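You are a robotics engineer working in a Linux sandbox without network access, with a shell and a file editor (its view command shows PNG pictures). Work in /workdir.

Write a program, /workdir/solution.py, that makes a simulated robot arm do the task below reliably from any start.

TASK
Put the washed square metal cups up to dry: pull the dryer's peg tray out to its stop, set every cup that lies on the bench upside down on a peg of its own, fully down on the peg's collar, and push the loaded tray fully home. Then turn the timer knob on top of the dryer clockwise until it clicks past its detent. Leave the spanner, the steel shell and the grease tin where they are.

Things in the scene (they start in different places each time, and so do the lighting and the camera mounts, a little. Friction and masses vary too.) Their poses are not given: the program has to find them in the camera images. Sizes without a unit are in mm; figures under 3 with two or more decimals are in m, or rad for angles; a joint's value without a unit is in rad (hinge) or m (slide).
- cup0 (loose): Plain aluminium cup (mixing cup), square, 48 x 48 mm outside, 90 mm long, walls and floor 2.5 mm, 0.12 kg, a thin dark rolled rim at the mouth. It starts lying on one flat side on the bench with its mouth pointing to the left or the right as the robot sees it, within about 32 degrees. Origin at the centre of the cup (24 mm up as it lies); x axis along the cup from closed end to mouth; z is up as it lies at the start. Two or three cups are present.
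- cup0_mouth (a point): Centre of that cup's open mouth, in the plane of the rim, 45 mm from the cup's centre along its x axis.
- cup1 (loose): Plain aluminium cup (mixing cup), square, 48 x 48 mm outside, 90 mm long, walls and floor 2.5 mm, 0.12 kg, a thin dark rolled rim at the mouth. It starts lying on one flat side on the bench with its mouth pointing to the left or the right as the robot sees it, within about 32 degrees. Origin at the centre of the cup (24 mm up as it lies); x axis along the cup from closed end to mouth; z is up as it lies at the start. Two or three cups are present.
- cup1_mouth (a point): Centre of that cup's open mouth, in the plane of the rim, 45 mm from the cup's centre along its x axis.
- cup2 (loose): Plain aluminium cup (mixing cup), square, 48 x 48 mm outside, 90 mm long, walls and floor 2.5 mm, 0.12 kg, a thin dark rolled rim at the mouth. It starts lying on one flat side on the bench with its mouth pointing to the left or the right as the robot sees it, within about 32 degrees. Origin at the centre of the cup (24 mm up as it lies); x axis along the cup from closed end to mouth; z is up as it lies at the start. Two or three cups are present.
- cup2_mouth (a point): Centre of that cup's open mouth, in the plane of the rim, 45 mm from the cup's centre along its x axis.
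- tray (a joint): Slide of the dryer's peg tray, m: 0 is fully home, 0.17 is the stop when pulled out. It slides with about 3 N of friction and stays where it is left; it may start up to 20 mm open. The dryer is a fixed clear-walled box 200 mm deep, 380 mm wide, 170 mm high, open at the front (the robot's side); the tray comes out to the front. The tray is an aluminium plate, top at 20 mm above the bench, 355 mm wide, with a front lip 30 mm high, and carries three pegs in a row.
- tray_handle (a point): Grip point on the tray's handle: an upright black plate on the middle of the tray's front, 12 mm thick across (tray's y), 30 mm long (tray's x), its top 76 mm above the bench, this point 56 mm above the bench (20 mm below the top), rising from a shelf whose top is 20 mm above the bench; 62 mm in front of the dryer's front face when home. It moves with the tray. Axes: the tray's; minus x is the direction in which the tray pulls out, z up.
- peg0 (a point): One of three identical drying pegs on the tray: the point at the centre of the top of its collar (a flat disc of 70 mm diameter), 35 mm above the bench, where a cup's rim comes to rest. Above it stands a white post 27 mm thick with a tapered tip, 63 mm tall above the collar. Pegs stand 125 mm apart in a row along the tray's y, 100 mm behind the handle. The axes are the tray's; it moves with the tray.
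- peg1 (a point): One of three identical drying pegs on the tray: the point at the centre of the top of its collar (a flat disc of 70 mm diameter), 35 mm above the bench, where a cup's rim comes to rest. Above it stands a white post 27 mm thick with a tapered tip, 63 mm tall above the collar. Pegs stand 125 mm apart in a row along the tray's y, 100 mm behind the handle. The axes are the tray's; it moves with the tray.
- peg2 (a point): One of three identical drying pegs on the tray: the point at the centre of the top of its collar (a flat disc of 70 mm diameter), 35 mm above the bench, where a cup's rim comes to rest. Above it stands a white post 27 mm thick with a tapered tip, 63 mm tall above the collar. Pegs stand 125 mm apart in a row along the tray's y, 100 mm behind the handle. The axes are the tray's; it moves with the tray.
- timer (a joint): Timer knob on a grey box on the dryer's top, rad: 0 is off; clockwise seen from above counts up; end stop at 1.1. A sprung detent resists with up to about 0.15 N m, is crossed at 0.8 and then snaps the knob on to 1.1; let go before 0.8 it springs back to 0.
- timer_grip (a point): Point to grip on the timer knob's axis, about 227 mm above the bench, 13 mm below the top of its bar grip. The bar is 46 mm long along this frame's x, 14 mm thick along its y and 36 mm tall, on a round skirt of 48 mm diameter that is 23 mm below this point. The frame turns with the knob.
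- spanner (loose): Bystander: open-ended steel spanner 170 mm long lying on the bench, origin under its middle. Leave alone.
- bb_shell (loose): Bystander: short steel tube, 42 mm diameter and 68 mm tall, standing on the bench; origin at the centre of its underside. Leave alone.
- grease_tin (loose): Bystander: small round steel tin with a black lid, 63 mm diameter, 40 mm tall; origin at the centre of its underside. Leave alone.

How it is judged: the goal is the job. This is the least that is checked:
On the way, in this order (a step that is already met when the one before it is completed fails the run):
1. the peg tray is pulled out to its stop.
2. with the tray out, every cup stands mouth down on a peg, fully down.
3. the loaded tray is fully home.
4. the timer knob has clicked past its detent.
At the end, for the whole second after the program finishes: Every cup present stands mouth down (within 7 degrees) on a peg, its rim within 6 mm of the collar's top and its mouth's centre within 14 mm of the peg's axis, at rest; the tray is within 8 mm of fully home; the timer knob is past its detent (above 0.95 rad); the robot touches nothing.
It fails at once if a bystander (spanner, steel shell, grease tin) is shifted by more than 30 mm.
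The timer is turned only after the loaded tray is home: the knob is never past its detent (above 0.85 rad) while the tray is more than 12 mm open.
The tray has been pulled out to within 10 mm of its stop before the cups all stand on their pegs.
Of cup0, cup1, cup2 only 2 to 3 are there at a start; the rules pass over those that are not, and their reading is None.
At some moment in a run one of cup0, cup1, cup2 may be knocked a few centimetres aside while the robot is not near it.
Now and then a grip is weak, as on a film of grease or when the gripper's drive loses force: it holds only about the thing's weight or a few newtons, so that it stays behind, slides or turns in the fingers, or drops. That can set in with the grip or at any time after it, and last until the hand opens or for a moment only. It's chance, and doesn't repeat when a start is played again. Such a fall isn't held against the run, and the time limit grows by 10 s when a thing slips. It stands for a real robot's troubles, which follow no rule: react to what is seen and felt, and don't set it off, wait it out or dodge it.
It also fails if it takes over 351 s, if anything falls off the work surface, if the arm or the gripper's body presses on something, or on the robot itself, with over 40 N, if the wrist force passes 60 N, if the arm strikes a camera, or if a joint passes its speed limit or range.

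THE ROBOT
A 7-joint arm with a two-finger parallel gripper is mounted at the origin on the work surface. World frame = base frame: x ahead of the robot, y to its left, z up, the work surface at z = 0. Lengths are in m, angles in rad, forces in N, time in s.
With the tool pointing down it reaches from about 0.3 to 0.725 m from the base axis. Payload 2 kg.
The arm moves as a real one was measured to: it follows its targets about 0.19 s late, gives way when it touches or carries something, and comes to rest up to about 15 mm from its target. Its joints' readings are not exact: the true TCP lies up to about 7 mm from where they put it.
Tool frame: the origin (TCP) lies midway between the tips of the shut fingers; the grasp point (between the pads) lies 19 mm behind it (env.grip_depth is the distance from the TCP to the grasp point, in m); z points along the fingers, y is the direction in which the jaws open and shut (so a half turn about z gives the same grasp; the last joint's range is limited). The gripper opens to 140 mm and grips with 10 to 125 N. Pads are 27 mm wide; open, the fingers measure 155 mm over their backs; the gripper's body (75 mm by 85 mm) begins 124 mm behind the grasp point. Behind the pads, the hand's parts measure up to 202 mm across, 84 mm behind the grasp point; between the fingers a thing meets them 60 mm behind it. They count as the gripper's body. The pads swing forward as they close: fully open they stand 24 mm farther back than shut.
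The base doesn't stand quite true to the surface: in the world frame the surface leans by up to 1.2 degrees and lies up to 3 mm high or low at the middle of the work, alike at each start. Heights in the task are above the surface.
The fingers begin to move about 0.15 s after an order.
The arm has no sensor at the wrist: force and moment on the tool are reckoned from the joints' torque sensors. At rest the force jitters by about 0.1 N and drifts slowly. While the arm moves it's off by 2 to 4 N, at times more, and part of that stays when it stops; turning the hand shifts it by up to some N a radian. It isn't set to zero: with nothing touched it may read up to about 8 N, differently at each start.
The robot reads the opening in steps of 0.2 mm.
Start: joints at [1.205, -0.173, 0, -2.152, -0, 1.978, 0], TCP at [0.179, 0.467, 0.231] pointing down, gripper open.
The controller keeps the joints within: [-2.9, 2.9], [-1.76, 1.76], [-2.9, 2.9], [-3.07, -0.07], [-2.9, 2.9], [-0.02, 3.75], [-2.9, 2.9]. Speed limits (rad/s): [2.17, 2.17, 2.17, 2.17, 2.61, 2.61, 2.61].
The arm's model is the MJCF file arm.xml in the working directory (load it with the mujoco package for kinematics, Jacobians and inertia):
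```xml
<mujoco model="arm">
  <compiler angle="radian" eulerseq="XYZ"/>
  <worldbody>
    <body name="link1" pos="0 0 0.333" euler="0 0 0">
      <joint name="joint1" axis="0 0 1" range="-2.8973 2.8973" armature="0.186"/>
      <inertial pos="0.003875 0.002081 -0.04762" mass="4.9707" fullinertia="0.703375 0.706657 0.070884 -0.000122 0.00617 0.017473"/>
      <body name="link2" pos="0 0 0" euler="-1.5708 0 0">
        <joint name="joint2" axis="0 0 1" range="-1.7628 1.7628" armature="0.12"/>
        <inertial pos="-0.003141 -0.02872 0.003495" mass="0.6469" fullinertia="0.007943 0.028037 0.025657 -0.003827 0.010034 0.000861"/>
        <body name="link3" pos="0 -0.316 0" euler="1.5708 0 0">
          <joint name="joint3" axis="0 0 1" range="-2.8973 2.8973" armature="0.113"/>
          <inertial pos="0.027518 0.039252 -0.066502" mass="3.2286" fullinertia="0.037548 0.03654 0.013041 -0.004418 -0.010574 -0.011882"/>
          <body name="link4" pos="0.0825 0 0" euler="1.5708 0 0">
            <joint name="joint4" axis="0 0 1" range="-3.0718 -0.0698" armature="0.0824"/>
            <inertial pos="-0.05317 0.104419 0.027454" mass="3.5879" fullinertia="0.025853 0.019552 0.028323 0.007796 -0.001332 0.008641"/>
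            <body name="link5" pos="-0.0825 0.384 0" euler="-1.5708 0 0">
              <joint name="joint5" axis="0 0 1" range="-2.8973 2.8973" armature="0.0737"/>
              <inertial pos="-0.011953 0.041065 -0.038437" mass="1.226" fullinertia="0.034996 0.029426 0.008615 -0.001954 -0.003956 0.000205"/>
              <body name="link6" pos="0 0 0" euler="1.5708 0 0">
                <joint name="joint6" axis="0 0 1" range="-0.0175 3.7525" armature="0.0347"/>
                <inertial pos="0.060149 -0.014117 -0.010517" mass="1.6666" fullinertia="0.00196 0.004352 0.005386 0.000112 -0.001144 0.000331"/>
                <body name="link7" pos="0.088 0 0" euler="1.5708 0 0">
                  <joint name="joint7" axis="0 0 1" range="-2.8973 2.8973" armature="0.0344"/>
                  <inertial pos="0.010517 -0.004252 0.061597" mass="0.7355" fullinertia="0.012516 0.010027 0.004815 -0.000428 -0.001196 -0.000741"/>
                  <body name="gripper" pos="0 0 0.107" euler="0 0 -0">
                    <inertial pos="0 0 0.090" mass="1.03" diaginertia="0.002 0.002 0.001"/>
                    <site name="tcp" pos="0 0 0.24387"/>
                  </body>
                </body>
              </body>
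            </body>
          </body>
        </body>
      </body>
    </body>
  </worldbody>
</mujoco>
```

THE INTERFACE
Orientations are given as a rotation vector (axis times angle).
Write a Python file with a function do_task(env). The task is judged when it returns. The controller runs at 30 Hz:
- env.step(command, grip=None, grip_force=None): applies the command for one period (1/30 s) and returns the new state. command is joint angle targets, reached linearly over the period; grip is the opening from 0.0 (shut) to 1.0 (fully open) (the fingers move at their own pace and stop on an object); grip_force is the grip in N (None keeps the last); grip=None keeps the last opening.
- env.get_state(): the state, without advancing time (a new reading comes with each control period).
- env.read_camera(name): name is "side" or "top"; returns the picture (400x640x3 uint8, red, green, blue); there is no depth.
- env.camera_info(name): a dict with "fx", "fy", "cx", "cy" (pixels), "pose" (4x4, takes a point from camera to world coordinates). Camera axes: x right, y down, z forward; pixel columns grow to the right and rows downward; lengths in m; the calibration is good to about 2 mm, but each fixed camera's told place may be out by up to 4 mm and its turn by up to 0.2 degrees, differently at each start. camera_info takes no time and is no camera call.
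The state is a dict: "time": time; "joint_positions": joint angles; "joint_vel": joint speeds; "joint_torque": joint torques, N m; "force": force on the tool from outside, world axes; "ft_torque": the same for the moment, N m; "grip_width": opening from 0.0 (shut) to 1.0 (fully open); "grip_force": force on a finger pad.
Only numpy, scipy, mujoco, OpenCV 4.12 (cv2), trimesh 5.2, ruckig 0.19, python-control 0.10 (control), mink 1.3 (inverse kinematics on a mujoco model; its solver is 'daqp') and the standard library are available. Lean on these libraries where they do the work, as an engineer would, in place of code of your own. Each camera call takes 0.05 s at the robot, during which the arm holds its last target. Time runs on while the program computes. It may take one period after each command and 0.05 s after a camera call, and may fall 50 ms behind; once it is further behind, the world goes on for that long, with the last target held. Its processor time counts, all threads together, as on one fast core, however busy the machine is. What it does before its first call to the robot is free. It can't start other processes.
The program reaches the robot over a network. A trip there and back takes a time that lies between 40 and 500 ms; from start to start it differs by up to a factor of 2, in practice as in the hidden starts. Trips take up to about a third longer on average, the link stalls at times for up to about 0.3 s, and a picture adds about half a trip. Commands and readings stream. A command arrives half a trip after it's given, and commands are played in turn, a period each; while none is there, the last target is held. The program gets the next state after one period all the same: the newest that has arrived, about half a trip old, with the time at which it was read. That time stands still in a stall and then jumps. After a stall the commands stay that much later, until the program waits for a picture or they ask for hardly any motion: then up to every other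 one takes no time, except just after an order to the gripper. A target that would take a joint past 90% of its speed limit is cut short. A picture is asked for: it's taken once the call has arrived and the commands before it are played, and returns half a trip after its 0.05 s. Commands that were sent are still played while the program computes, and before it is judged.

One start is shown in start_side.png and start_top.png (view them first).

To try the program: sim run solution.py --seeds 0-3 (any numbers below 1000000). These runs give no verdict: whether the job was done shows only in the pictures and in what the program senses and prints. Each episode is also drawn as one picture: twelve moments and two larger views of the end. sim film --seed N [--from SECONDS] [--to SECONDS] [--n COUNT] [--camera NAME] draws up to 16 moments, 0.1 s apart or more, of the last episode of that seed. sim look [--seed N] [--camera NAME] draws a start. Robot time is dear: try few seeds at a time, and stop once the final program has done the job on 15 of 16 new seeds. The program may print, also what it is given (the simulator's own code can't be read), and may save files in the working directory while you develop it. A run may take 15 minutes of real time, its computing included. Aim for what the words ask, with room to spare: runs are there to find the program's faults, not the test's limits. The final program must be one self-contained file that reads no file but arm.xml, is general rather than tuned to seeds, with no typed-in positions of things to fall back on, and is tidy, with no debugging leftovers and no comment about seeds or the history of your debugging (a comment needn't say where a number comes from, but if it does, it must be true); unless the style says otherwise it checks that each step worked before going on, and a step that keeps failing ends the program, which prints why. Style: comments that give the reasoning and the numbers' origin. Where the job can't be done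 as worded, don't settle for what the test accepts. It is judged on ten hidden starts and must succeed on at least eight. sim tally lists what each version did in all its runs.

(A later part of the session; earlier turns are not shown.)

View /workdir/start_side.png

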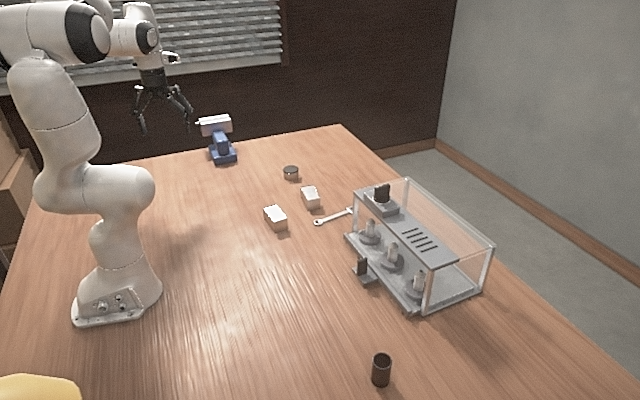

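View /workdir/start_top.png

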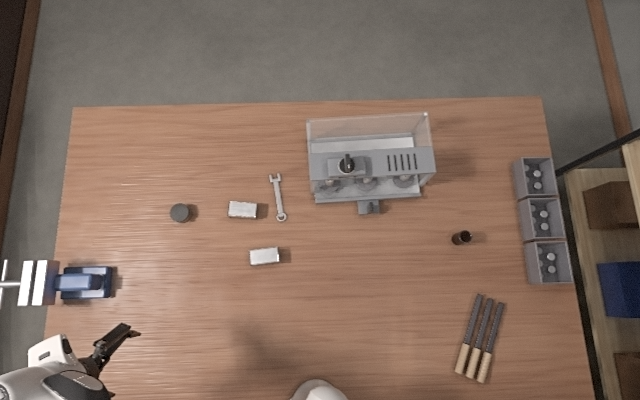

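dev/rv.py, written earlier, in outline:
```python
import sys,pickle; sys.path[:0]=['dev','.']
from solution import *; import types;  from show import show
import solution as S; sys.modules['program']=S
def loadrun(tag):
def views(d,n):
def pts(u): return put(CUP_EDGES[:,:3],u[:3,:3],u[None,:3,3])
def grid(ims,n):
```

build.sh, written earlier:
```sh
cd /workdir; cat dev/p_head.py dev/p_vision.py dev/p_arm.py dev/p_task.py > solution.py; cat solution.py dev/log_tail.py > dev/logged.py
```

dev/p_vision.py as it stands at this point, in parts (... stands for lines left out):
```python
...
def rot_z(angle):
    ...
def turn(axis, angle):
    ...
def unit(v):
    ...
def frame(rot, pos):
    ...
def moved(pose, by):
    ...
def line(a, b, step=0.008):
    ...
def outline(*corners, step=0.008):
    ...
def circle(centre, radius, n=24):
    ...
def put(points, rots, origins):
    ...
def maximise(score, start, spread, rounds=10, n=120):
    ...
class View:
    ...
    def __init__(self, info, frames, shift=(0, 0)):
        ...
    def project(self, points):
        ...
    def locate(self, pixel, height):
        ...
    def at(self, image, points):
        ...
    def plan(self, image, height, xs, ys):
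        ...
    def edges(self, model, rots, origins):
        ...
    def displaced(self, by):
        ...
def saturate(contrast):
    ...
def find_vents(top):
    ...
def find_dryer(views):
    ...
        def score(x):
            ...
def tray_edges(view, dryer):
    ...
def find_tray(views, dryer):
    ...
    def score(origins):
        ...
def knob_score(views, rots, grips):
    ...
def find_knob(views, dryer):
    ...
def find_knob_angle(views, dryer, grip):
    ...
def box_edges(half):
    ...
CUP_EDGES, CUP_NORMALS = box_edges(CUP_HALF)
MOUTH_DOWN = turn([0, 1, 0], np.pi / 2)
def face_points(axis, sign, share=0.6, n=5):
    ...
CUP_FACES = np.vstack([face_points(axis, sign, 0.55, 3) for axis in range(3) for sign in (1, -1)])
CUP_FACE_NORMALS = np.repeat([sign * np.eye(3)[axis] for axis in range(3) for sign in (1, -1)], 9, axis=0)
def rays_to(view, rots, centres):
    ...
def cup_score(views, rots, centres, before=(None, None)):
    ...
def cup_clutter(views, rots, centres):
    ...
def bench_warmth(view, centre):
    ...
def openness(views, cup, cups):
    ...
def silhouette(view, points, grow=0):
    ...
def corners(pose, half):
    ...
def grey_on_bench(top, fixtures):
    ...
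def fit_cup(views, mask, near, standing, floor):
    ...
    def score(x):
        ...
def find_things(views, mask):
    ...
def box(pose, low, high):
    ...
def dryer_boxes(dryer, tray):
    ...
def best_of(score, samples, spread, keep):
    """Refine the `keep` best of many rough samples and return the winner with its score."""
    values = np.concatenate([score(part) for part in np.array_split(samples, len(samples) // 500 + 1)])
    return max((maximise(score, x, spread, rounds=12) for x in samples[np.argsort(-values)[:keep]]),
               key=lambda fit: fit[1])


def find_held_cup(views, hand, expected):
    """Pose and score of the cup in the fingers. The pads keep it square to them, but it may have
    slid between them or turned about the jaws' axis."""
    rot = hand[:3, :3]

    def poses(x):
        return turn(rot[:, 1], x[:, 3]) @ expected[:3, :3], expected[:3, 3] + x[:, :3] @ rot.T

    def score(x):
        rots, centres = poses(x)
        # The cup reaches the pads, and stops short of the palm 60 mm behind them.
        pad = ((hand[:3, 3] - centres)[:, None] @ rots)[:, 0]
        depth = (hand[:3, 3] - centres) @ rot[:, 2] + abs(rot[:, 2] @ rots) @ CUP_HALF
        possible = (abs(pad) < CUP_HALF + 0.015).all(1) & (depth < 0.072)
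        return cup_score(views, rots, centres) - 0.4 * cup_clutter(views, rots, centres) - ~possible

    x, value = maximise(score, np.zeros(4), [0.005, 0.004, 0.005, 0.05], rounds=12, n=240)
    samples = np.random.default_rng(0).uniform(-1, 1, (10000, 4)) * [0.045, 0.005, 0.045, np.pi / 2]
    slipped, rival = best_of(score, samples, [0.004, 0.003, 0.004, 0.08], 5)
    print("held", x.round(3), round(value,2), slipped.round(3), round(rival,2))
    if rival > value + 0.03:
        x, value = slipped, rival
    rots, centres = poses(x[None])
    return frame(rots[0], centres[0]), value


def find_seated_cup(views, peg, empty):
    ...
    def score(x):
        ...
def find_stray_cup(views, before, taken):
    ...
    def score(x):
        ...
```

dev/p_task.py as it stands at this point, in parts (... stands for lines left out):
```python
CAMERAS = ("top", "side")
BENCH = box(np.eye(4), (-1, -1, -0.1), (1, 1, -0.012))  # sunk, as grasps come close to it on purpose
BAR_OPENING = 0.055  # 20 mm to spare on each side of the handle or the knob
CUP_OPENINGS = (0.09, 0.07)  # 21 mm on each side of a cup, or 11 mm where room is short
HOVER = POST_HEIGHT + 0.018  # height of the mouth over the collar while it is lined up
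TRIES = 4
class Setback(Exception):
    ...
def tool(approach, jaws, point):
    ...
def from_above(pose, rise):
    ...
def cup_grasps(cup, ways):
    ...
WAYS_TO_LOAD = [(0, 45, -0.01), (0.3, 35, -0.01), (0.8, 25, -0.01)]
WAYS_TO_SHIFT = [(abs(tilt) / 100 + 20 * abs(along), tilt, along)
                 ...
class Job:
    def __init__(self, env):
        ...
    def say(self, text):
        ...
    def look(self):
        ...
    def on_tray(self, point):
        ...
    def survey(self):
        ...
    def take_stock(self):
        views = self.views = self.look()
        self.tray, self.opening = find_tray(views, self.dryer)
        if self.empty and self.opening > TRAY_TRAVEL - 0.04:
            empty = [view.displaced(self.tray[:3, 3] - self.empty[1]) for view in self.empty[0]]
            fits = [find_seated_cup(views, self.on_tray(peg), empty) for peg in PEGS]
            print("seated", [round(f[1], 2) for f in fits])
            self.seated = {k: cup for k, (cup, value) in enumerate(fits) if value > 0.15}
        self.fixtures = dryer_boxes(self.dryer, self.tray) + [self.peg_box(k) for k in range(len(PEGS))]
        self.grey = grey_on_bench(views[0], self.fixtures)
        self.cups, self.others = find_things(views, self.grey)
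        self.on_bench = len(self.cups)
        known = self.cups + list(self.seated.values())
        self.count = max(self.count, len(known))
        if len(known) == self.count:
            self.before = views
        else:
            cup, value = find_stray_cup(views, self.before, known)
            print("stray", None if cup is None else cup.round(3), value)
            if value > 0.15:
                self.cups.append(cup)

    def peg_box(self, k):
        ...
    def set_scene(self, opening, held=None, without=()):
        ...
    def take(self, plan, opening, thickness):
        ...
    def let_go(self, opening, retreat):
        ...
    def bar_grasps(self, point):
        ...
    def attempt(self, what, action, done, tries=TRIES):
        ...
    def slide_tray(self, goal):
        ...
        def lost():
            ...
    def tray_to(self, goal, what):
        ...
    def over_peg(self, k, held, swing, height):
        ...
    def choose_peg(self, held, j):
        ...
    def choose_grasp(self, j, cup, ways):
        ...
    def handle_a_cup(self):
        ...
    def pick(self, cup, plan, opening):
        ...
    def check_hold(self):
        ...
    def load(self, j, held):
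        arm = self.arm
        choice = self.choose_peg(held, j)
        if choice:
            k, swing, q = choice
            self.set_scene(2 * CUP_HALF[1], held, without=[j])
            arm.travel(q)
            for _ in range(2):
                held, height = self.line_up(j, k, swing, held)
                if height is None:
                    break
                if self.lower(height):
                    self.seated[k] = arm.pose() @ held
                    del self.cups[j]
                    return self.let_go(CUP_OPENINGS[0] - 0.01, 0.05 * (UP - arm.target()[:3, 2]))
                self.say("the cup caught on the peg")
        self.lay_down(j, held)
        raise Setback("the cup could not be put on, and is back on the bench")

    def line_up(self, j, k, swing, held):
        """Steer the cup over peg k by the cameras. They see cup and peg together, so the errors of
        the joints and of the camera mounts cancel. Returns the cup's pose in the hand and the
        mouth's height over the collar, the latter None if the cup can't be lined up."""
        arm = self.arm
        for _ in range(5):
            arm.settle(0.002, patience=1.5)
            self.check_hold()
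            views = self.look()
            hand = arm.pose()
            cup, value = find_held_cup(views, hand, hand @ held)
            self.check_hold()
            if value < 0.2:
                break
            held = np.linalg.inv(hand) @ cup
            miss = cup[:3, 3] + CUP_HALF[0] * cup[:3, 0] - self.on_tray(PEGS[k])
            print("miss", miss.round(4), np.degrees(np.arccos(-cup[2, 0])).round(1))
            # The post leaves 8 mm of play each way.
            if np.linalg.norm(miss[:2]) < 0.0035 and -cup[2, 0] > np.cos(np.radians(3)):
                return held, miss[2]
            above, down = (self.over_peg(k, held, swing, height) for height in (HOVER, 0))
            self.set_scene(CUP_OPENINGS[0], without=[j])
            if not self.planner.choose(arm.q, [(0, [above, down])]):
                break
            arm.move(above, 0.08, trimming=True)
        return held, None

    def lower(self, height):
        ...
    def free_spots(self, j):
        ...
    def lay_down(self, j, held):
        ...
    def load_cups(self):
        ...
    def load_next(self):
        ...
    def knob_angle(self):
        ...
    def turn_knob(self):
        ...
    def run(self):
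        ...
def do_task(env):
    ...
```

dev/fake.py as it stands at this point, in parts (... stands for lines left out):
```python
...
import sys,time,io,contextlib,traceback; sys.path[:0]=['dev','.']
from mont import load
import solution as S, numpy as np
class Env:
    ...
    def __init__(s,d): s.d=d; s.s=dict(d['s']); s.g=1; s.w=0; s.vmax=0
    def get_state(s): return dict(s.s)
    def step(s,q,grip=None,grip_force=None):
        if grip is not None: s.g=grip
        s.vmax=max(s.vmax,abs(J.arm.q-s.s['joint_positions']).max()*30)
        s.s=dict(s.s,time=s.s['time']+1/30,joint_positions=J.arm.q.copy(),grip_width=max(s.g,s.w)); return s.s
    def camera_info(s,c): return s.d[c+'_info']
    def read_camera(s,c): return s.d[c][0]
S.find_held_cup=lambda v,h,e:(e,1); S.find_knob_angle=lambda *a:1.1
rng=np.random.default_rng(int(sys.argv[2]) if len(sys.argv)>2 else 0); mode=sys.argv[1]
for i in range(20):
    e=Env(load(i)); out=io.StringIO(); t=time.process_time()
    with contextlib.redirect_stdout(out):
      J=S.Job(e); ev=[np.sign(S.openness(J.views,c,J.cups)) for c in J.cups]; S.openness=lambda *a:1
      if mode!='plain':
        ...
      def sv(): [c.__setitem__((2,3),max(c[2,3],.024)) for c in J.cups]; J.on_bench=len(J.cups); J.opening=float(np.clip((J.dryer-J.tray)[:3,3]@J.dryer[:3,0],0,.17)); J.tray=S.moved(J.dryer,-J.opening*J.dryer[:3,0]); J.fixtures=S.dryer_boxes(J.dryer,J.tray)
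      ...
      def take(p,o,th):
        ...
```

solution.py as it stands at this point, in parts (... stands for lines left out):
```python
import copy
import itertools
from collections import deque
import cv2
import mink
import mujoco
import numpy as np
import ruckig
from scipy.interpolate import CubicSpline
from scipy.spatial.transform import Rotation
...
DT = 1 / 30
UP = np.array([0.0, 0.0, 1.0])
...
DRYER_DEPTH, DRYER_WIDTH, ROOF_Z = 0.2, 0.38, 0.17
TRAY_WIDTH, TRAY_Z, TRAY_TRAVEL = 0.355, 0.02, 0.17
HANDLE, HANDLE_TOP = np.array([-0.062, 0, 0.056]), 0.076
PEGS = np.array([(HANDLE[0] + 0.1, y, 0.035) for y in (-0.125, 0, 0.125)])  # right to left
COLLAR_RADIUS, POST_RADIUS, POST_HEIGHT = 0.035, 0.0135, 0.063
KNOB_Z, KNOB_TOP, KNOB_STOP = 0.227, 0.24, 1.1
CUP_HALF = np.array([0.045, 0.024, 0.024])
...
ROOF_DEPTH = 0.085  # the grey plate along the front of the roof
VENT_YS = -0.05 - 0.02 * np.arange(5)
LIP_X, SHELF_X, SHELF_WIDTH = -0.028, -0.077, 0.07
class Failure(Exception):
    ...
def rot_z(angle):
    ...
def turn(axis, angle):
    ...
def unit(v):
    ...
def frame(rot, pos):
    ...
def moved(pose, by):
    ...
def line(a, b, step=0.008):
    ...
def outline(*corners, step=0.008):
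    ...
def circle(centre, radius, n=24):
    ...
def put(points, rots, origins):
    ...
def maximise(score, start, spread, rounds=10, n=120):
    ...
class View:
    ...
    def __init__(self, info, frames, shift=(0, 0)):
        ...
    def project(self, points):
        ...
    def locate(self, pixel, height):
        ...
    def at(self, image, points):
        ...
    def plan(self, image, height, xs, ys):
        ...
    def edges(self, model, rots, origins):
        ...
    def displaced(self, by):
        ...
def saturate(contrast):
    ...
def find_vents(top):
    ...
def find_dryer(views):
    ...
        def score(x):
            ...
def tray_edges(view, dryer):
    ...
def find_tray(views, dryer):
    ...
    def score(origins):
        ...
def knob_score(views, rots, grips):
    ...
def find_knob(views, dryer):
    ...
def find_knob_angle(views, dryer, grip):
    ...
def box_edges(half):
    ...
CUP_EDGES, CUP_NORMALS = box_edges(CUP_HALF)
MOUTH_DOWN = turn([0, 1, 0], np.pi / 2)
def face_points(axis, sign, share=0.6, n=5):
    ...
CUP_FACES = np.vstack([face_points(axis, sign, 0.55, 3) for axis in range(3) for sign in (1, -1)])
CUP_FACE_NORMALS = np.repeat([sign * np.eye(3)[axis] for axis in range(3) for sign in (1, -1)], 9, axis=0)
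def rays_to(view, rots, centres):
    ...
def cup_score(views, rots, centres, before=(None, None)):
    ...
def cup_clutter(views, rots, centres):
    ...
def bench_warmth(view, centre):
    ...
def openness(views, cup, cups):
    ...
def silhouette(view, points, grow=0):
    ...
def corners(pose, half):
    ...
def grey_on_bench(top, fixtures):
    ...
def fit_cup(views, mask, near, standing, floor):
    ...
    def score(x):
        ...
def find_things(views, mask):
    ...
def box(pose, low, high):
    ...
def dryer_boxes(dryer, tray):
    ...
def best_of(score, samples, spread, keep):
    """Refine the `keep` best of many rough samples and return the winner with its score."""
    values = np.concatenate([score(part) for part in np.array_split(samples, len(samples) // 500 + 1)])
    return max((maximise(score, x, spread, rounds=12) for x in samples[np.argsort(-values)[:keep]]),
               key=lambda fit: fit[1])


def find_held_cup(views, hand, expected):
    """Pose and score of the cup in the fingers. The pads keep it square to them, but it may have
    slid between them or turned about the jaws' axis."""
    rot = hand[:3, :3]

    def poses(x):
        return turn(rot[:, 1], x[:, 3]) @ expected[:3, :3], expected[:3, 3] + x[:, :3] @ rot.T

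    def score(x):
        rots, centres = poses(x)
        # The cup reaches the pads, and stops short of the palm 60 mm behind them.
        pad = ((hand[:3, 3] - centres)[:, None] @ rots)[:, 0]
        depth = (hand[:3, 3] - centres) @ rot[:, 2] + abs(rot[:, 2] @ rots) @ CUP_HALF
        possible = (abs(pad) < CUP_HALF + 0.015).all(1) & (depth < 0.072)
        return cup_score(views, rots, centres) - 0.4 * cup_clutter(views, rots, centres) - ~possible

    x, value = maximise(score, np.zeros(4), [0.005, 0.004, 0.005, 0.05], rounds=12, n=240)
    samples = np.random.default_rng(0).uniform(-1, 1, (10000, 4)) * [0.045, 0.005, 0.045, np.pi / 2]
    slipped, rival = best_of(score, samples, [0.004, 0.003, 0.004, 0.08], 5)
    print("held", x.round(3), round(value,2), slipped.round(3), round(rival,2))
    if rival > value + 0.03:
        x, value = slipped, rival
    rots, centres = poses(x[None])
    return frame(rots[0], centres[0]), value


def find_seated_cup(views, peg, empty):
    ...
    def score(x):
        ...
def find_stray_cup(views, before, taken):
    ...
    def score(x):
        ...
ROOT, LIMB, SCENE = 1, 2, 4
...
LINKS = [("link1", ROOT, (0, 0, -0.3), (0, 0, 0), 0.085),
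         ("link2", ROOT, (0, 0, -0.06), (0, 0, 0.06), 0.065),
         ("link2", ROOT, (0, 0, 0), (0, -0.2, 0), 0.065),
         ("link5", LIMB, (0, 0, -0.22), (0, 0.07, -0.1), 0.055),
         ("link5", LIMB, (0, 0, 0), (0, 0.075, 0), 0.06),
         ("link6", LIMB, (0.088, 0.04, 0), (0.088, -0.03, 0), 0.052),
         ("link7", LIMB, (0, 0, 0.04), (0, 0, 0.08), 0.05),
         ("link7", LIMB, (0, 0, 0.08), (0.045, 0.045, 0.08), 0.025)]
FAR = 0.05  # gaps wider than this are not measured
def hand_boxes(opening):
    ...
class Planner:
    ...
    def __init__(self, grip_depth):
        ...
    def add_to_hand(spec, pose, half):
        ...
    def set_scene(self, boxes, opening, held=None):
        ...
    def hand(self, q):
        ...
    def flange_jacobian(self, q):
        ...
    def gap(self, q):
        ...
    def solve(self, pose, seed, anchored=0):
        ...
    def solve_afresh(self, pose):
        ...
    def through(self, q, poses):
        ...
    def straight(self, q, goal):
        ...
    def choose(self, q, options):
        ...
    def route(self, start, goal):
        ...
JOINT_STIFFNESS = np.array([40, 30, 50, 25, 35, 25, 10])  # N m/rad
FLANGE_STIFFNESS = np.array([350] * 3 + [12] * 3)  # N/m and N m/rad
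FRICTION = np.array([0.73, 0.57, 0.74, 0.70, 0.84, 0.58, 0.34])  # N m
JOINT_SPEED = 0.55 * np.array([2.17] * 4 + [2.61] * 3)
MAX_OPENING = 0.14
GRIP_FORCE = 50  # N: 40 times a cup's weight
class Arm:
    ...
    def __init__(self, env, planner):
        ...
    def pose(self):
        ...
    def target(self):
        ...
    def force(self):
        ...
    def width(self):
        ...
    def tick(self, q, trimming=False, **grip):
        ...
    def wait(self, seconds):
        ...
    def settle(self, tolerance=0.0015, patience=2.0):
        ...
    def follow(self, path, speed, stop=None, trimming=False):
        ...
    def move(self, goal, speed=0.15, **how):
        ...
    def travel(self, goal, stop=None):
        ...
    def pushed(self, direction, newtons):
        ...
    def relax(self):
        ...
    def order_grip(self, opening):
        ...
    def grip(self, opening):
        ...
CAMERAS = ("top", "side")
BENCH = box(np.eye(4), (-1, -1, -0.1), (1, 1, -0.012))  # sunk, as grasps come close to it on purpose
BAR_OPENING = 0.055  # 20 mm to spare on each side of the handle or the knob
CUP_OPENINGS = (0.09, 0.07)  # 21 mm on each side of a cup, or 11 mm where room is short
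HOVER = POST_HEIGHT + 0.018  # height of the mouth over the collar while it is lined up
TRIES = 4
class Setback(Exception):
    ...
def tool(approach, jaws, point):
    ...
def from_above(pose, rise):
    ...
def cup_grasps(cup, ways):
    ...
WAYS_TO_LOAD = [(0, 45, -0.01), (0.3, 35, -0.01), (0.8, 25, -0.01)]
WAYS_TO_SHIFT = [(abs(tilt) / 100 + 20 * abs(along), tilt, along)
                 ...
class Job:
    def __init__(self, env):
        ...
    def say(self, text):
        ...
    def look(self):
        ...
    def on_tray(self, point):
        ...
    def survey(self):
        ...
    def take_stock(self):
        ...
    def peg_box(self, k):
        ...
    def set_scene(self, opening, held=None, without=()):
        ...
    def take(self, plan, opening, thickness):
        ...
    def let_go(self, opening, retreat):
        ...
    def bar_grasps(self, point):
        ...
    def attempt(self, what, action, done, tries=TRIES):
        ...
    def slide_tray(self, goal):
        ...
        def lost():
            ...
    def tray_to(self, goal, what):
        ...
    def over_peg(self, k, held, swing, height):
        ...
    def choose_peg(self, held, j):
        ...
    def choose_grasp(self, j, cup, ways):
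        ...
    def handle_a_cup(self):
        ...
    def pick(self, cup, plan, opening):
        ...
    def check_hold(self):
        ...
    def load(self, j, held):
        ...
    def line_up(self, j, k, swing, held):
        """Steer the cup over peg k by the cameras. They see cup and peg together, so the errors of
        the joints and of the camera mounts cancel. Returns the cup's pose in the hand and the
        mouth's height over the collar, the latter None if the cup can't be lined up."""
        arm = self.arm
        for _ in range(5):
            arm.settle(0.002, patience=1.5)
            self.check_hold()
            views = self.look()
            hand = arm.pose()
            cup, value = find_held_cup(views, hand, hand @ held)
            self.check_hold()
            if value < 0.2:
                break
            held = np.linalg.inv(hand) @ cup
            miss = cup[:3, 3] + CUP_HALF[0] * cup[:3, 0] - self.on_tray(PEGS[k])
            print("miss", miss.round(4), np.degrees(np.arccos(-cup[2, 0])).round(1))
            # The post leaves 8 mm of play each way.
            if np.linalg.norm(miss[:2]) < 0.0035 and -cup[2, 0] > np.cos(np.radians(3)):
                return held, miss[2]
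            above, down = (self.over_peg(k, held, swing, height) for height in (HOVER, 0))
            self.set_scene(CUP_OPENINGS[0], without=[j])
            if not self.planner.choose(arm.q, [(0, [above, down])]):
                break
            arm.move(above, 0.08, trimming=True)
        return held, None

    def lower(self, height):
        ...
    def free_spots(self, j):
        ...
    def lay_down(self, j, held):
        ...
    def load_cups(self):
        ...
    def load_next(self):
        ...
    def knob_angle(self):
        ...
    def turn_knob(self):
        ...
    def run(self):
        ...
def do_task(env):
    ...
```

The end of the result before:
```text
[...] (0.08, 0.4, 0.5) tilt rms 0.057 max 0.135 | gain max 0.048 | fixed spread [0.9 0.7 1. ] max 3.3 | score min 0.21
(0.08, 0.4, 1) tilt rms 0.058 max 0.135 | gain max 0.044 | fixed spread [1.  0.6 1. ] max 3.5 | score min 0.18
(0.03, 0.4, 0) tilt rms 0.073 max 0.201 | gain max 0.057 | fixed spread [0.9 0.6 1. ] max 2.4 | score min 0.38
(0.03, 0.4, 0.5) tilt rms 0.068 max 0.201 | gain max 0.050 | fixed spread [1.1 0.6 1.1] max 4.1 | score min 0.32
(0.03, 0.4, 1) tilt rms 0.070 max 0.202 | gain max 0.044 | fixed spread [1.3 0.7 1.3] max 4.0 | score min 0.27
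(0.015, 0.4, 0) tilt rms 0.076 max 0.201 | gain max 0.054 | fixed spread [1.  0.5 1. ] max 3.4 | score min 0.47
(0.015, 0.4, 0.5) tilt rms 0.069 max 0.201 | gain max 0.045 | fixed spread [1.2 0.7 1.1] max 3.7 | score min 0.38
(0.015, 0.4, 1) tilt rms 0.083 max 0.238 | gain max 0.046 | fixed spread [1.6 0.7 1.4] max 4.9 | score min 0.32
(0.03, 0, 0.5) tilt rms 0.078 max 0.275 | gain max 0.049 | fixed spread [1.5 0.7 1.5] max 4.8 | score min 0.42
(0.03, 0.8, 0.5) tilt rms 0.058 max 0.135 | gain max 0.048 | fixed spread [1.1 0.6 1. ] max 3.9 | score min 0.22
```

```bash
cd /workdir; cat > dev/t6.py <<'E'
import sys,time; sys.path[:0]=['dev','.']
from rv import *
ims=[]
for tag,idx in (('57260',(2,3,7)),('08418',(2,))):
    d=loadrun(tag); first=None; i=-1
    for name,n,a,k,r in d['calls']:
        if name=='find_tray': first=None
        if name=='find_held_cup':
            i+=1
            if first is None: first=np.linalg.inv(a[0])@a[1]
            if i not in idx: continue
            V,fr=views(d,n); hand=a[0];ex=hand@first;rot=hand[:3,:3]
            def ps(x): return turn(rot[:,1],x[:,3])@ex[:3,:3],ex[:3,3]+x[:,:3]@rot.T
            score=lambda x:cup_score(V,*ps(x))-.4*cup_clutter(V,*ps(x))
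            sm=np.random.default_rng(0).uniform(-1,1,(3000,4))*[.025,.007,.015,.25]
            x,val=best_of(score,sm,[.003,.002,.003,.04],4); sm[:,3]=0
            x0,v0=best_of(score,sm[:1000],[.003,.002,.003,0],2); print(x,val,x0,v0)
            fr=[[np.clip(f*g,0,255) for f in F] for F,g in zip(fr,(1,2. if tag=='57260' else 1))]
            ims.append(np.hstack([show(v,f,P,ex[:3,3],w=44,h=60,f=7) for v,f in zip(V,fr) for P in ([],[put(CUP_EDGES[:,:3],*ps(x[None]))],[put(CUP_EDGES[:,:3],*ps(x0[None]))])]))
grid(ims,1)
E
python dev/t6.py
```

View /workdir/pics/z.png

```text
[-0.022  0.002  0.002  0.095] 0.3057996394636799 [-0.022  0.002 -0.002  0.   ] 0.2779959938042072
[-0.022  0.001 -0.001 -0.022] 0.251652273271718 [-0.022  0.001 -0.001  0.   ] 0.24953847172914703
[-0.016  0.001 -0.    -0.021] 0.32299043613350376 [-0.016  0.001 -0.     0.   ] 0.31932609139312973
[-0.019 -0.001 -0.003  0.118] 0.3671403569280837 [-0.017  0.    -0.002  0.   ] 0.3411600442349215
```

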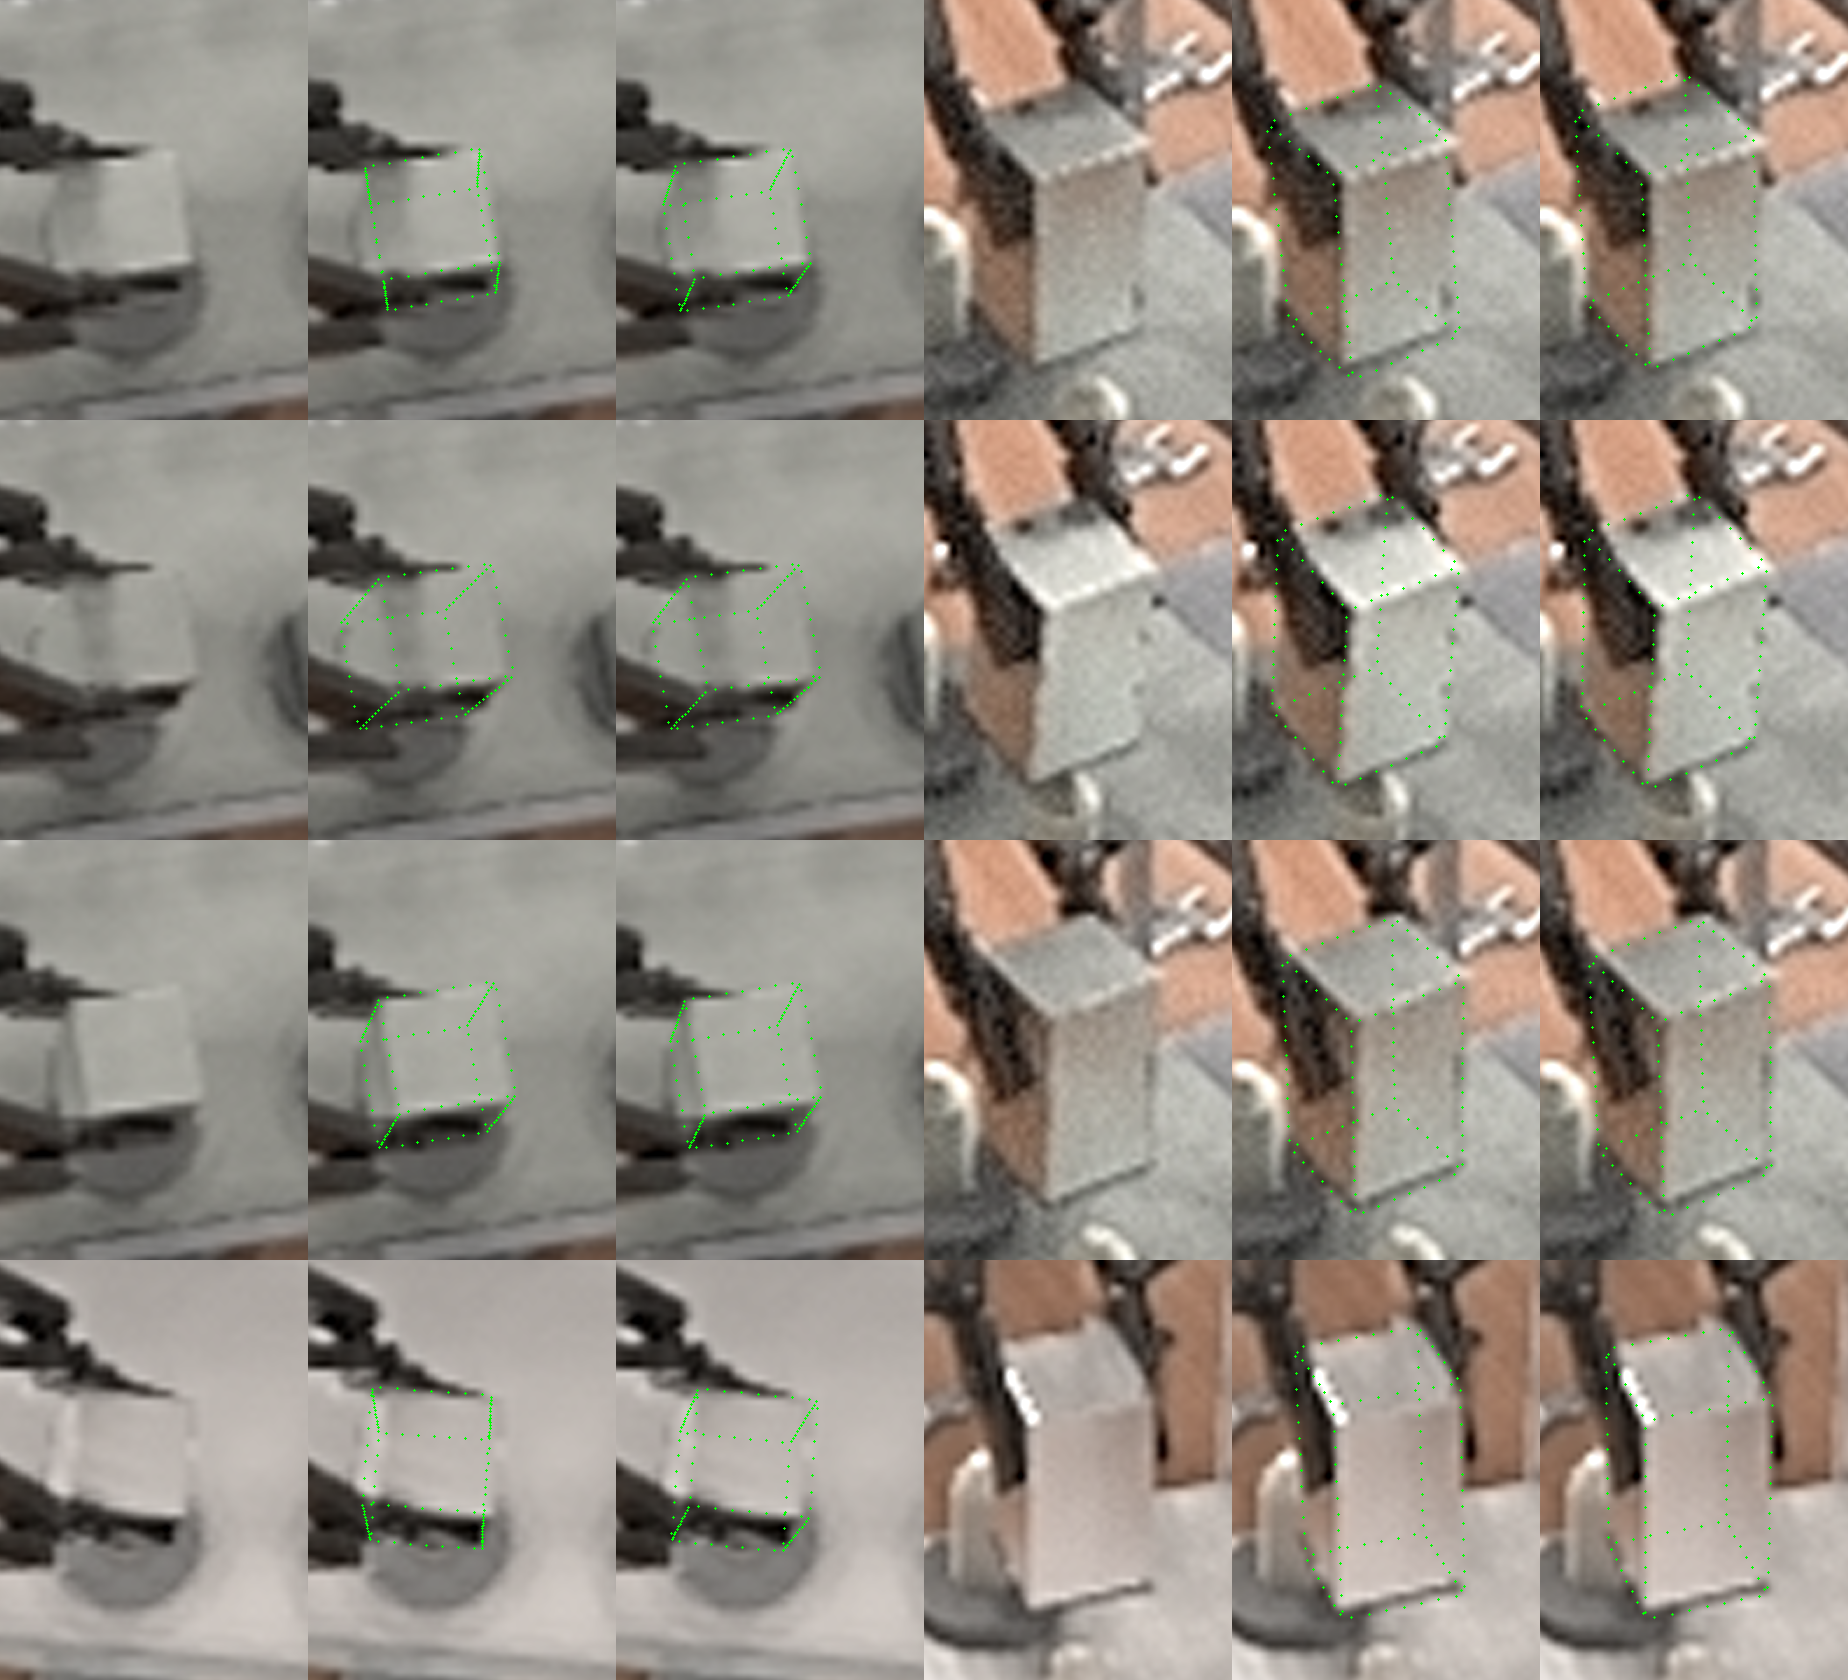

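```bash
cd /workdir; python - <<'E'
s=open('dev/p_vision.py').read()
a=s.index('    x, value = maximise(score, np.zeros(4)');b=s.index('    rots, centres = poses(x[None])')
s=s[:a]+'''    samples = np.random.default_rng(0).uniform(-1, 1, (10000, 4))
    x, value = best_of(score, samples[:2500] * [0.03, 0.007, 0.025, 0], [0.003, 0.002, 0.003, 0], 3)
    slipped, rival = best_of(score, samples * [0.05, 0.006, 0.045, np.pi / 2], [0.004, 0.003, 0.004, 0.08], 5)
    print("held", x.round(3), round(value,2), slipped.round(3), round(rival,2))
    if rival > value + doubt:
        x, value = slipped, rival
'''+s[b:]
s=s.replace("def find_held_cup(views, hand, expected):","def find_held_cup(views, hand, expected, doubt):").replace('''turned about the jaws' axis."""''','''turned about the jaws' axis; that is believed if it scores `doubt` better."""''')
open('dev/p_vision.py','w').write(s)
s=open('dev/p_task.py').read()
s=s.replace('''            for _ in range(2):
                held, height = self.line_up(j, k, swing, held)''','''            # The fingers' own edges lent a false turn up to 0.05 of score, so at first a turn must
            # do better than that. Once the cup has caught on the peg, it is likely enough.
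            for doubt in (0.06, 0.01):
                held, height = self.line_up(j, k, swing, held, doubt)''')
s=s.replace("def line_up(self, j, k, swing, held):","def line_up(self, j, k, swing, held, doubt):").replace("hand, hand @ held)","hand, hand @ held, doubt)")
s=s.replace("        for _ in range(5):\n            arm.settle(0.002","        # The post leaves 8 mm of play each way, and its taper some more.\n        for tolerance in (0.003, 0.0035, 0.005, 0.007):\n            arm.settle(0.002")
s=s.replace("            # The post leaves 8 mm of play each way.\n","").replace("< 0.0035 and -cup[2, 0] > np.cos(np.radians(3))","< tolerance and -cup[2, 0] > np.cos(np.radians(7))").replace("if value < 0.2:","if value < 0.15:")
s=s.replace('print("seated", [round(f[1], 2) for f in fits])','print("seated", np.round([f[1] for f in fits], 2))')
open('dev/p_task.py','w').write(s)
E
sed -i 's/lambda v,h,e:/lambda v,h,e,d:/' dev/fake.py; sh dev/build.sh; sim run dev/logged.py --seeds 4-9 | cut -c1-150
```

```text
seed 4: ran (105.12 s, 2.41 s of it while the program computed)
  peaks (forces smoothed over 0.04 s; joint_speed as a share of its limit): {'wrist_N': 16.0, 'joint_speed': 0.55}
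  printed:
    tag 63566
      0.0 s  2 cups found
    tray end True [12.17141135  5.44412702 -8.78194353] 0.0011863869783957802
     19.2 s  pulling the tray out: done
    load [0.437 0.168 0.026] 0.68
    held [-0.009  0.003  0.002  0.   ] 0.4 [-0.01   0.003  0.002 -0.028] 0.41
    miss [-0.001   0.0056  0.0909] 0.3
    held [-0.001 -0.     0.     0.   ] 0.4 [-0.001 -0.     0.    -0.034] 0.41
    miss [ 0.0026 -0.001   0.0788] 0.2
    left -0.002316253870579349 [0.35111031 6.00707767 2.82027994] 0.046786
    seated [0.3  0.04 0.02]
     44.0 s  cup 1 of 2: done
    load [0.443 0.361 0.029] -0.49
    held [-0.019  0.005  0.001  0.   ] 0.35 [-0.017  0.005  0.001 -0.044] 0.37
    miss [-0.0007  0.0122  0.0867] 0.7
    held [ 0.004 -0.    -0.002  0.   ] 0.36 [ 0.003 -0.001 -0.003  0.056] 0.36
    miss [ 0.0021 -0.0019  0.0836] 0.0
    left 5.095288870973769e-05 [-0.19483428  8.72634688  5.0058296 ] 0.046786
    seated [0.29 0.26 0.05]
     70.1 s  cup 2 of 2: done
    tray end True [-16.72155657   3.80403242   0.71026175] 0.0015008665839588739
     88.5 s  pushing the tray home: done
    102.7 s  turning the timer: done
    0.00023910584305574138 1.2199999999999993
seed 5: ran (275.12 s, 12.26 s of it while the program computed)
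  peaks (forces smoothed over 0.04 s; joint_speed as a share of its limit): {'wrist_N': 20.41, 'joint_speed': 0.6}
  printed:
    tag 46722
      0.0 s  3 cups found
    tray end True [18.37124921 -4.82120035 -7.80374823] 2.2612413009184598e-05
     19.3 s  pulling the tray out: done
    load [0.44  0.149 0.025] 0.67
    held [-0.006  0.001  0.002  0.   ] 0.44 [-0.008  0.     0.002  0.044] 0.46
    miss [0.0005 0.0028 0.0943] 0.3
    left 0.000774967250590633 [ 1.71303307 -3.05458182  3.67549569] 0.046629
    seated [0.33 0.03 0.02]
     41.1 s  cup 1 of 3: done
    load [0.472 0.35  0.029] -0.83
    held [-0.018  0.002 -0.002  0.   ] 0.38 [-0.016  0.003 -0.002 -0.087] 0.42
    miss [0.0003 0.0148 0.0883] 0.4
    held [ 0.003 -0.001 -0.001  0.   ] 0.41 [ 0.002 -0.001 -0.002 -0.055] 0.42
    miss [-0.     -0.0014  0.0822] 0.2
    left 0.0019870038405959134 [ 2.11150108 -2.77854209  6.89942242] 0.046786
    seated [0.34 0.28 0.03]
     67.5 s  cup 2 of 3: done
    load [0.627 0.279 0.029] 0.82
    held [-0.025  0.003  0.001  0.   ] 0.45 [-0.025  0.002  0.001 -0.023] 0.46
    miss [0.0004 0.0169 0.083 ] 0.2
    held [0.013 0.001 0.002 0.   ] 0.4 [ 0.003 -0.001 -0.001 -0.039] 0.4
    miss [-0.0008 -0.0114  0.0871] 0.1
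    held [-0.021 -0.004 -0.002  0.   ] 0.41 [-0.023 -0.005 -0.006 -0.087] 0.42
    miss [0.005  0.0157 0.0694] 0.2
    held [0.022 0.004 0.001 0.   ] 0.41 [ 0.02   0.003  0.    -0.033] 0.43
    miss [-0.0049 -0.0164  0.0939] 0.2
     99.6 s  cup 3 of 3: the cup could not be put on, and is back on the bench
    seated [0.34 0.28 0.04]
    load [0.478 0.141 0.025] 0.63
    held [-0.02   0.001 -0.004  0.   ] 0.46 [-0.021  0.001 -0.004 -0.029] 0.46
    miss [-0.0025  0.0159  0.0886] 0.1
    held [0.013 0.002 0.001 0.   ] 0.41 [ 0.003 -0.001 -0.001 -0.037] 0.41
    miss [-0.0009 -0.0107  0.0875] 0.2
    held [-0.024 -0.004 -0.003  0.   ] 0.41 [-0.025 -0.005 -0.003 -0.018] 0.42
    miss [0.0052 0.0176 0.0675] 0.1
    held [0.023 0.005 0.005 0.   ] 0.43 [ 0.021  0.004  0.004 -0.026] 0.44
    miss [-0.0049 -0.0189  0.0923] 0.1
    133.6 s  cup 3 of 3: the cup could not be put on, and is back on the bench
    seated [0.34 0.28 0.04]
    load [0.477 0.137 0.025] 0.65
    held [-0.022  0.004 -0.001  0.   ] 0.45 [-0.023  0.004 -0.002 -0.03 ] 0.45
    miss [-0.0043  0.0165  0.0875] 0.1
    held [ 0.014 -0.001 -0.     0.   ] 0.41 [ 0.013 -0.001 -0.002 -0.031] 0.42
    miss [ 0.0013 -0.0102  0.0892] 0.2
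    held [-0.019 -0.004 -0.003  0.   ] 0.43 [-0.02  -0.004 -0.003 -0.006] 0.43
    miss [0.006  0.0154 0.069 ] 0.3
    held [0.018 0.004 0.005 0.   ] 0.42 [ 0.017  0.004  0.004 -0.028] 0.43
    miss [-0.0039 -0.0159  0.0887] 0.1
    167.4 s  cup 3 of 3: the cup could not be put on, and is back on the bench
    seated [0.34 0.29 0.03]
    load [0.475 0.137 0.025] 0.62
    held [-0.019  0.001 -0.005  0.   ] 0.46 [-0.019  0.001 -0.006 -0.037] 0.46
    miss [-0.0028  0.0162  0.0899] 0.1
    held [0.012 0.002 0.003 0.   ] 0.41 [ 0.003 -0.    -0.    -0.037] 0.41
    miss [-0.0005 -0.0105  0.0859] 0.5
    held [-0.021 -0.006 -0.004  0.   ] 0.41 [-0.021 -0.005 -0.007 -0.062] 0.41
    miss [0.0061 0.0166 0.0697] 0.1
    held [0.02  0.005 0.004 0.   ] 0.43 [ 0.02   0.005  0.002 -0.029] 0.44
    miss [-0.0048 -0.0165  0.0903] 0.1
    201.2 s  cup 3 of 3: the cup could not be put on, and is back on the bench
    seated [0.34 0.28 0.04]
    load [0.48  0.137 0.025] 0.65
    held [-0.021  0.001 -0.003  0.   ] 0.45 [-0.022  0.001 -0.004 -0.053] 0.46
    miss [-0.0025  0.016   0.087 ] 0.1
    held [0.013 0.003 0.004 0.   ] 0.4 [ 0.002 -0.     0.001 -0.038] 0.41
    miss [-0.0016 -0.0084  0.0852] 0.2
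    held [-0.016 -0.003 -0.002  0.   ] 0.44 [-0.019 -0.005 -0.006 -0.087] 0.44
    miss [0.0058 0.0155 0.0691] 0.2
    held [0.017 0.006 0.003 0.   ] 0.4 [ 0.012  0.004  0.002 -0.037] 0.41
    miss [-0.0059 -0.0121  0.0895] 0.2
    235.9 s  cup 3 of 3: the cup could not be put on, and is back on the bench
    seated [0.34 0.28 0.04]
    load [0.477 0.138 0.024] 0.63
    held [-0.019  0.001 -0.004  0.   ] 0.46 [-0.02   0.001 -0.004 -0.021] 0.46
    miss [-0.0025  0.0157  0.0895] 0.2
    held [0.014 0.002 0.002 0.   ] 0.41 [ 0.003 -0.    -0.    -0.038] 0.4
    miss [-0.0007 -0.0109  0.0874] 0.4
    held [-0.022 -0.002 -0.002  0.   ] 0.43 [-0.025 -0.003 -0.004 -0.068] 0.43
    miss [0.0034 0.0158 0.0683] 0.1
    held [0.021 0.002 0.002 0.   ] 0.43 [ 0.02   0.002  0.001 -0.032] 0.45
    miss [-0.0037 -0.0171  0.094 ] 0.2
    270.3 s  cup 3 of 3: the cup could not be put on, and is back on the bench
    seated [0.34 0.28 0.03]
    Stopped: cup 3 of 3: no success in 6 tries
seed 6: ran (140.69 s, 3.26 s of it while the program computed)
  peaks (forces smoothed over 0.04 s; joint_speed as a share of its limit): {'wrist_N': 15.57, 'joint_speed': 0.57}
  printed:
    tag 27201
      0.0 s  3 cups found
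    tray end True [14.85813682 -0.64113002 -5.14849941] -0.0005194890709354615
     18.8 s  pulling the tray out: done
    load [0.452 0.163 0.025] 0.63
    held [-0.008 -0.001  0.004  0.   ] 0.36 [-0.008 -0.001  0.003 -0.019] 0.36
    miss [0.0013 0.0027 0.0912] 0.2
    left -0.0021283507319907746 [-5.87544455 -2.54955454 11.83438157] 0.046629
    seated [0.32 0.05 0.03]
     41.1 s  cup 1 of 3: done
    load [0.424 0.312 0.027] -0.75
    held [-0.013  0.002 -0.004  0.   ] 0.28 [-0.013  0.001 -0.004  0.086] 0.28
    miss [-0.0005  0.0126  0.0924] 0.6
    held [ 0.001 -0.     0.     0.   ] 0.28 [ 0.    -0.     0.001  0.029] 0.29
    miss [ 0.0015 -0.0017  0.08  ] 0.5
    left -0.0004328236433305821 [-5.67012961 -1.15831056 10.76382173] 0.046943
    seated [0.32 0.23 0.06]
     66.9 s  cup 2 of 3: done
    load [0.644 0.336 0.025] 0.56
    held [-0.009  0.003 -0.001  0.   ] 0.36 [-0.009  0.003 -0.001  0.011] 0.36
    miss [-0.0043  0.0089  0.0958] 0.5
    held [-0.     0.    -0.004  0.   ] 0.34 [-0.001  0.    -0.004 -0.013] 0.35
    miss [0.0022 0.0026 0.0812] 0.4
    left 2.5916766738284802e-05 [-6.12426324 -1.1313015  13.99952961] 0.047099999999999996
    seated [0.32 0.23 0.23]
     92.0 s  cup 3 of 3: done
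    103.3 s  pushing the tray home: the jaws closed to 20 mm instead of 12 mm
    seated [0.33 0.23 0.25]
    tray end True [-10.59538626  -2.1803153    5.28728918] 0.0015584651690449174
    123.9 s  pushing the tray home: done
    138.2 s  turning the timer: done
    -0.0010319406777793158 1.2199999999999993
seed 7: ran (98.35 s, 3.92 s of it while the program computed)
  peaks (forces smoothed over 0.04 s; joint_speed as a share of its limit): {'wrist_N': 19.44, 'joint_speed': 0.55}
  printed:
    tag 30859
      0.0 s  3 cups found
    tray end True [15.28687781 -7.34947028 -9.36707822] 0.0005278881045307511
     19.7 s  pulling the tray out: done
    load [0.461 0.128 0.026] 0.67
    held [-0.01   0.005  0.002  0.   ] 0.39 [-0.01   0.004  0.002 -0.054] 0.4
    miss [-0.0025  0.0052  0.0903] 0.4
    held [ 0.001 -0.003 -0.001  0.   ] 0.37 [ 0.    -0.003 -0.002 -0.069] 0.39
    miss [ 0.0031 -0.0005  0.0803] 0.2
    left -0.001697878890095511 [-6.68156264 -1.45938322 10.49306938] 0.046629
    seated [0.31 0.05 0.02]
     44.9 s  cup 1 of 3: done
    load [0.442 0.326 0.028] 0.58
    held [-0.008  0.006  0.002  0.   ] 0.33 [-0.019  0.004  0.     0.026] 0.33
    miss [-0.0054  0.0037  0.0962] 0.3
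    held [ 0.003 -0.003 -0.003  0.   ] 0.32 [ 0.002 -0.004 -0.004 -0.034] 0.33
    miss [ 0.0031 -0.0009  0.0845] 0.1
    left 0.0007915705403650636 [-4.82987648 -1.59553947  8.592758  ] 0.046786
    seated [0.33 0.28 0.06]
     69.8 s  cup 2 of 3: done
    load [0.603 0.253 0.029] -0.29
    held [-0.015  0.005  0.001  0.   ] 0.37 [-0.019  0.004 -0.001 -0.087] 0.41
    miss [-0.0035  0.0104  0.0879] 0.3
    held [-0.015 -0.005 -0.007  0.   ] 0.34 [-0.016 -0.005 -0.009 -0.04 ] 0.39
    miss [0.0045 0.0142 0.0742] 0.2
    held [0.015 0.005 0.007 0.   ] 0.33 [ 0.013  0.005  0.006 -0.059] 0.35
    miss [-0.0053 -0.0147  0.0847] 0.2
    held [-0.015 -0.006 -0.007  0.   ] 0.33 [-0.018 -0.007 -0.006 -0.036] 0.38
    miss [0.0057 0.0135 0.0757] 0.2
    Stopped: there is nowhere to put the cup down
seed 8: ran (135.88 s, 4.16 s of it while the program computed)
  peaks (forces smoothed over 0.04 s; joint_speed as a share of its limit): {'wrist_N': 15.28, 'joint_speed': 0.56}
  printed:
    tag 67055
      0.0 s  3 cups found
    tray end True [12.36218957 10.69874756 -5.29986118] -0.0005692872891996251
     19.2 s  pulling the tray out: done
    load [0.445 0.222 0.025] -0.74
    held [-0.013  0.003  0.001  0.   ] 0.43 [-0.013  0.003 -0.    -0.039] 0.44
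    miss [0.0005 0.0073 0.0903] 0.5
    held [ 0.001 -0.003 -0.002  0.   ] 0.44 [ 0.001 -0.003 -0.002 -0.022] 0.45
    miss [ 0.0062 -0.0001  0.0806] 0.2
    held [0.    0.001 0.002 0.   ] 0.42 [ 0.001  0.001  0.001 -0.024] 0.43
    miss [ 0.     -0.0023  0.0789] 0.1
    left -0.0004930228311276069 [ 2.48744587 11.87297624  6.09190776] 0.046786
    seated [0.28 0.02 0.02]
     47.9 s  cup 1 of 3: done
    load [0.443 0.319 0.026] 0.78
    held [-0.015  0.001  0.004  0.   ] 0.33 [-0.012  0.001  0.004 -0.059] 0.35
    miss [-0.0002  0.0075  0.0858] 0.2
    held [ 0.    -0.001  0.001  0.   ] 0.33 [-0.004 -0.002 -0.001  0.121] 0.36
    miss [ 0.0008 -0.0012  0.0778] 0.2
    left 0.0012096408449697033 [ 1.93478172 13.76802005  8.88484795] 0.046943
    seated [0.29 0.28 0.06]
     72.9 s  cup 2 of 3: done
    load [0.596 0.271 0.025] 0.77
    held [-0.019  0.004  0.007  0.   ] 0.45 [-0.037  0.     0.004  0.011] 0.46
    miss [-0.0049  0.0087  0.0836] 0.3
    held [ 0.002 -0.002 -0.002  0.   ] 0.44 [ 0.002 -0.002 -0.002 -0.012] 0.44
    miss [ 0.0036 -0.0003  0.0833] 0.2
    held [0.001 0.    0.    0.   ] 0.43 [0.001 0.    0.    0.008] 0.43
    miss [ 0.0004 -0.0004  0.0803] 0.0
    left 0.002717631843785387 [ 2.70450384 13.35818071  5.39942073] 0.046786
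    seated [0.3  0.27 0.34]
    100.2 s  cup 3 of 3: done
    tray end True [-16.88356321   5.44565614   8.02481091] 0.00016312280642255563
    118.7 s  pushing the tray home: done
    133.2 s  turning the timer: done
    -0.0003486759506989973 1.1399999999999995
seed 9: ran (133.94 s, 3.66 s of it while the program computed)
  peaks (forces smoothed over 0.04 s; joint_speed as a share of its limit): {'wrist_N': 18.4, 'joint_speed': 0.57}
  printed:
    tag 37736
      0.0 s  3 cups found
    tray end True [ 10.5543182   -4.03019863 -10.58368897] -0.002648322787805731
     19.3 s  pulling the tray out: done
    load [0.469 0.178 0.025] 0.59
    held [-0.004 -0.002 -0.006  0.   ] 0.37 [-0.005 -0.002 -0.006 -0.027] 0.38
    miss [0.0027 0.0073 0.1001] 0.2
    held [ 0.001  0.    -0.     0.   ] 0.34 [-0.    -0.001 -0.001 -0.034] 0.35
    miss [-0.0004 -0.0006  0.079 ] 0.1
    left 0.0011047296989463995 [-11.03817025   0.79545476   5.89689858] 0.046943
    seated [0.32 0.01 0.02]
     45.7 s  cup 1 of 3: done
    load [0.441 0.338 0.029] 0.76
    held [-0.015 -0.001  0.002  0.   ] 0.33 [-0.013 -0.     0.001 -0.076] 0.35
    miss [0.003  0.0081 0.0886] 0.5
    held [ 0. -0.  0.  0.] 0.35 [ 0.001  0.    -0.001 -0.051] 0.37
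    miss [ 0.0007 -0.0013  0.0785] 0.1
    left -0.0002737102282225623 [-10.01582574   1.46618275   3.48623549] 0.046786
    seated [0.33 0.21 0.03]
     71.9 s  cup 2 of 3: done
    load [0.573 0.333 0.029] -0.64
    held [-0.016  0.003 -0.003  0.   ] 0.38 [-0.015  0.004 -0.002  0.049] 0.39
    miss [-0.0034  0.0111  0.0855] 0.4
    held [ 0.     0.001 -0.     0.   ] 0.34 [0.002 0.002 0.002 0.074] 0.36
    miss [0.0021 0.0008 0.0787] 0.5
    left 0.0021851591679746263 [-11.36960387   1.80399174   6.31610338] 0.046629
    seated [0.34 0.25 0.34]
     98.3 s  cup 3 of 3: done
    tray end True [-16.5243411   -4.84086502  -0.89886341] 0.0019286232522534544
    116.5 s  pushing the tray home: done
    131.2 s  turning the timer: done
    -0.0009397708205084634 1.1999999999999993
seed 4 drawn, picture: /workdir/pics/film_32_4.png
seed 5 drawn, picture: /workdir/pics/film_32_5.png
seed 6 drawn, picture: /workdir/pics/film_32_6.png
seed 7 drawn, picture: /workdir/pics/film_32_7.png
seed 8 drawn, picture: /workdir/pics/film_32_8.png
seed 9 drawn, picture: /workdir/pics/film_32_9.png
6 run
```

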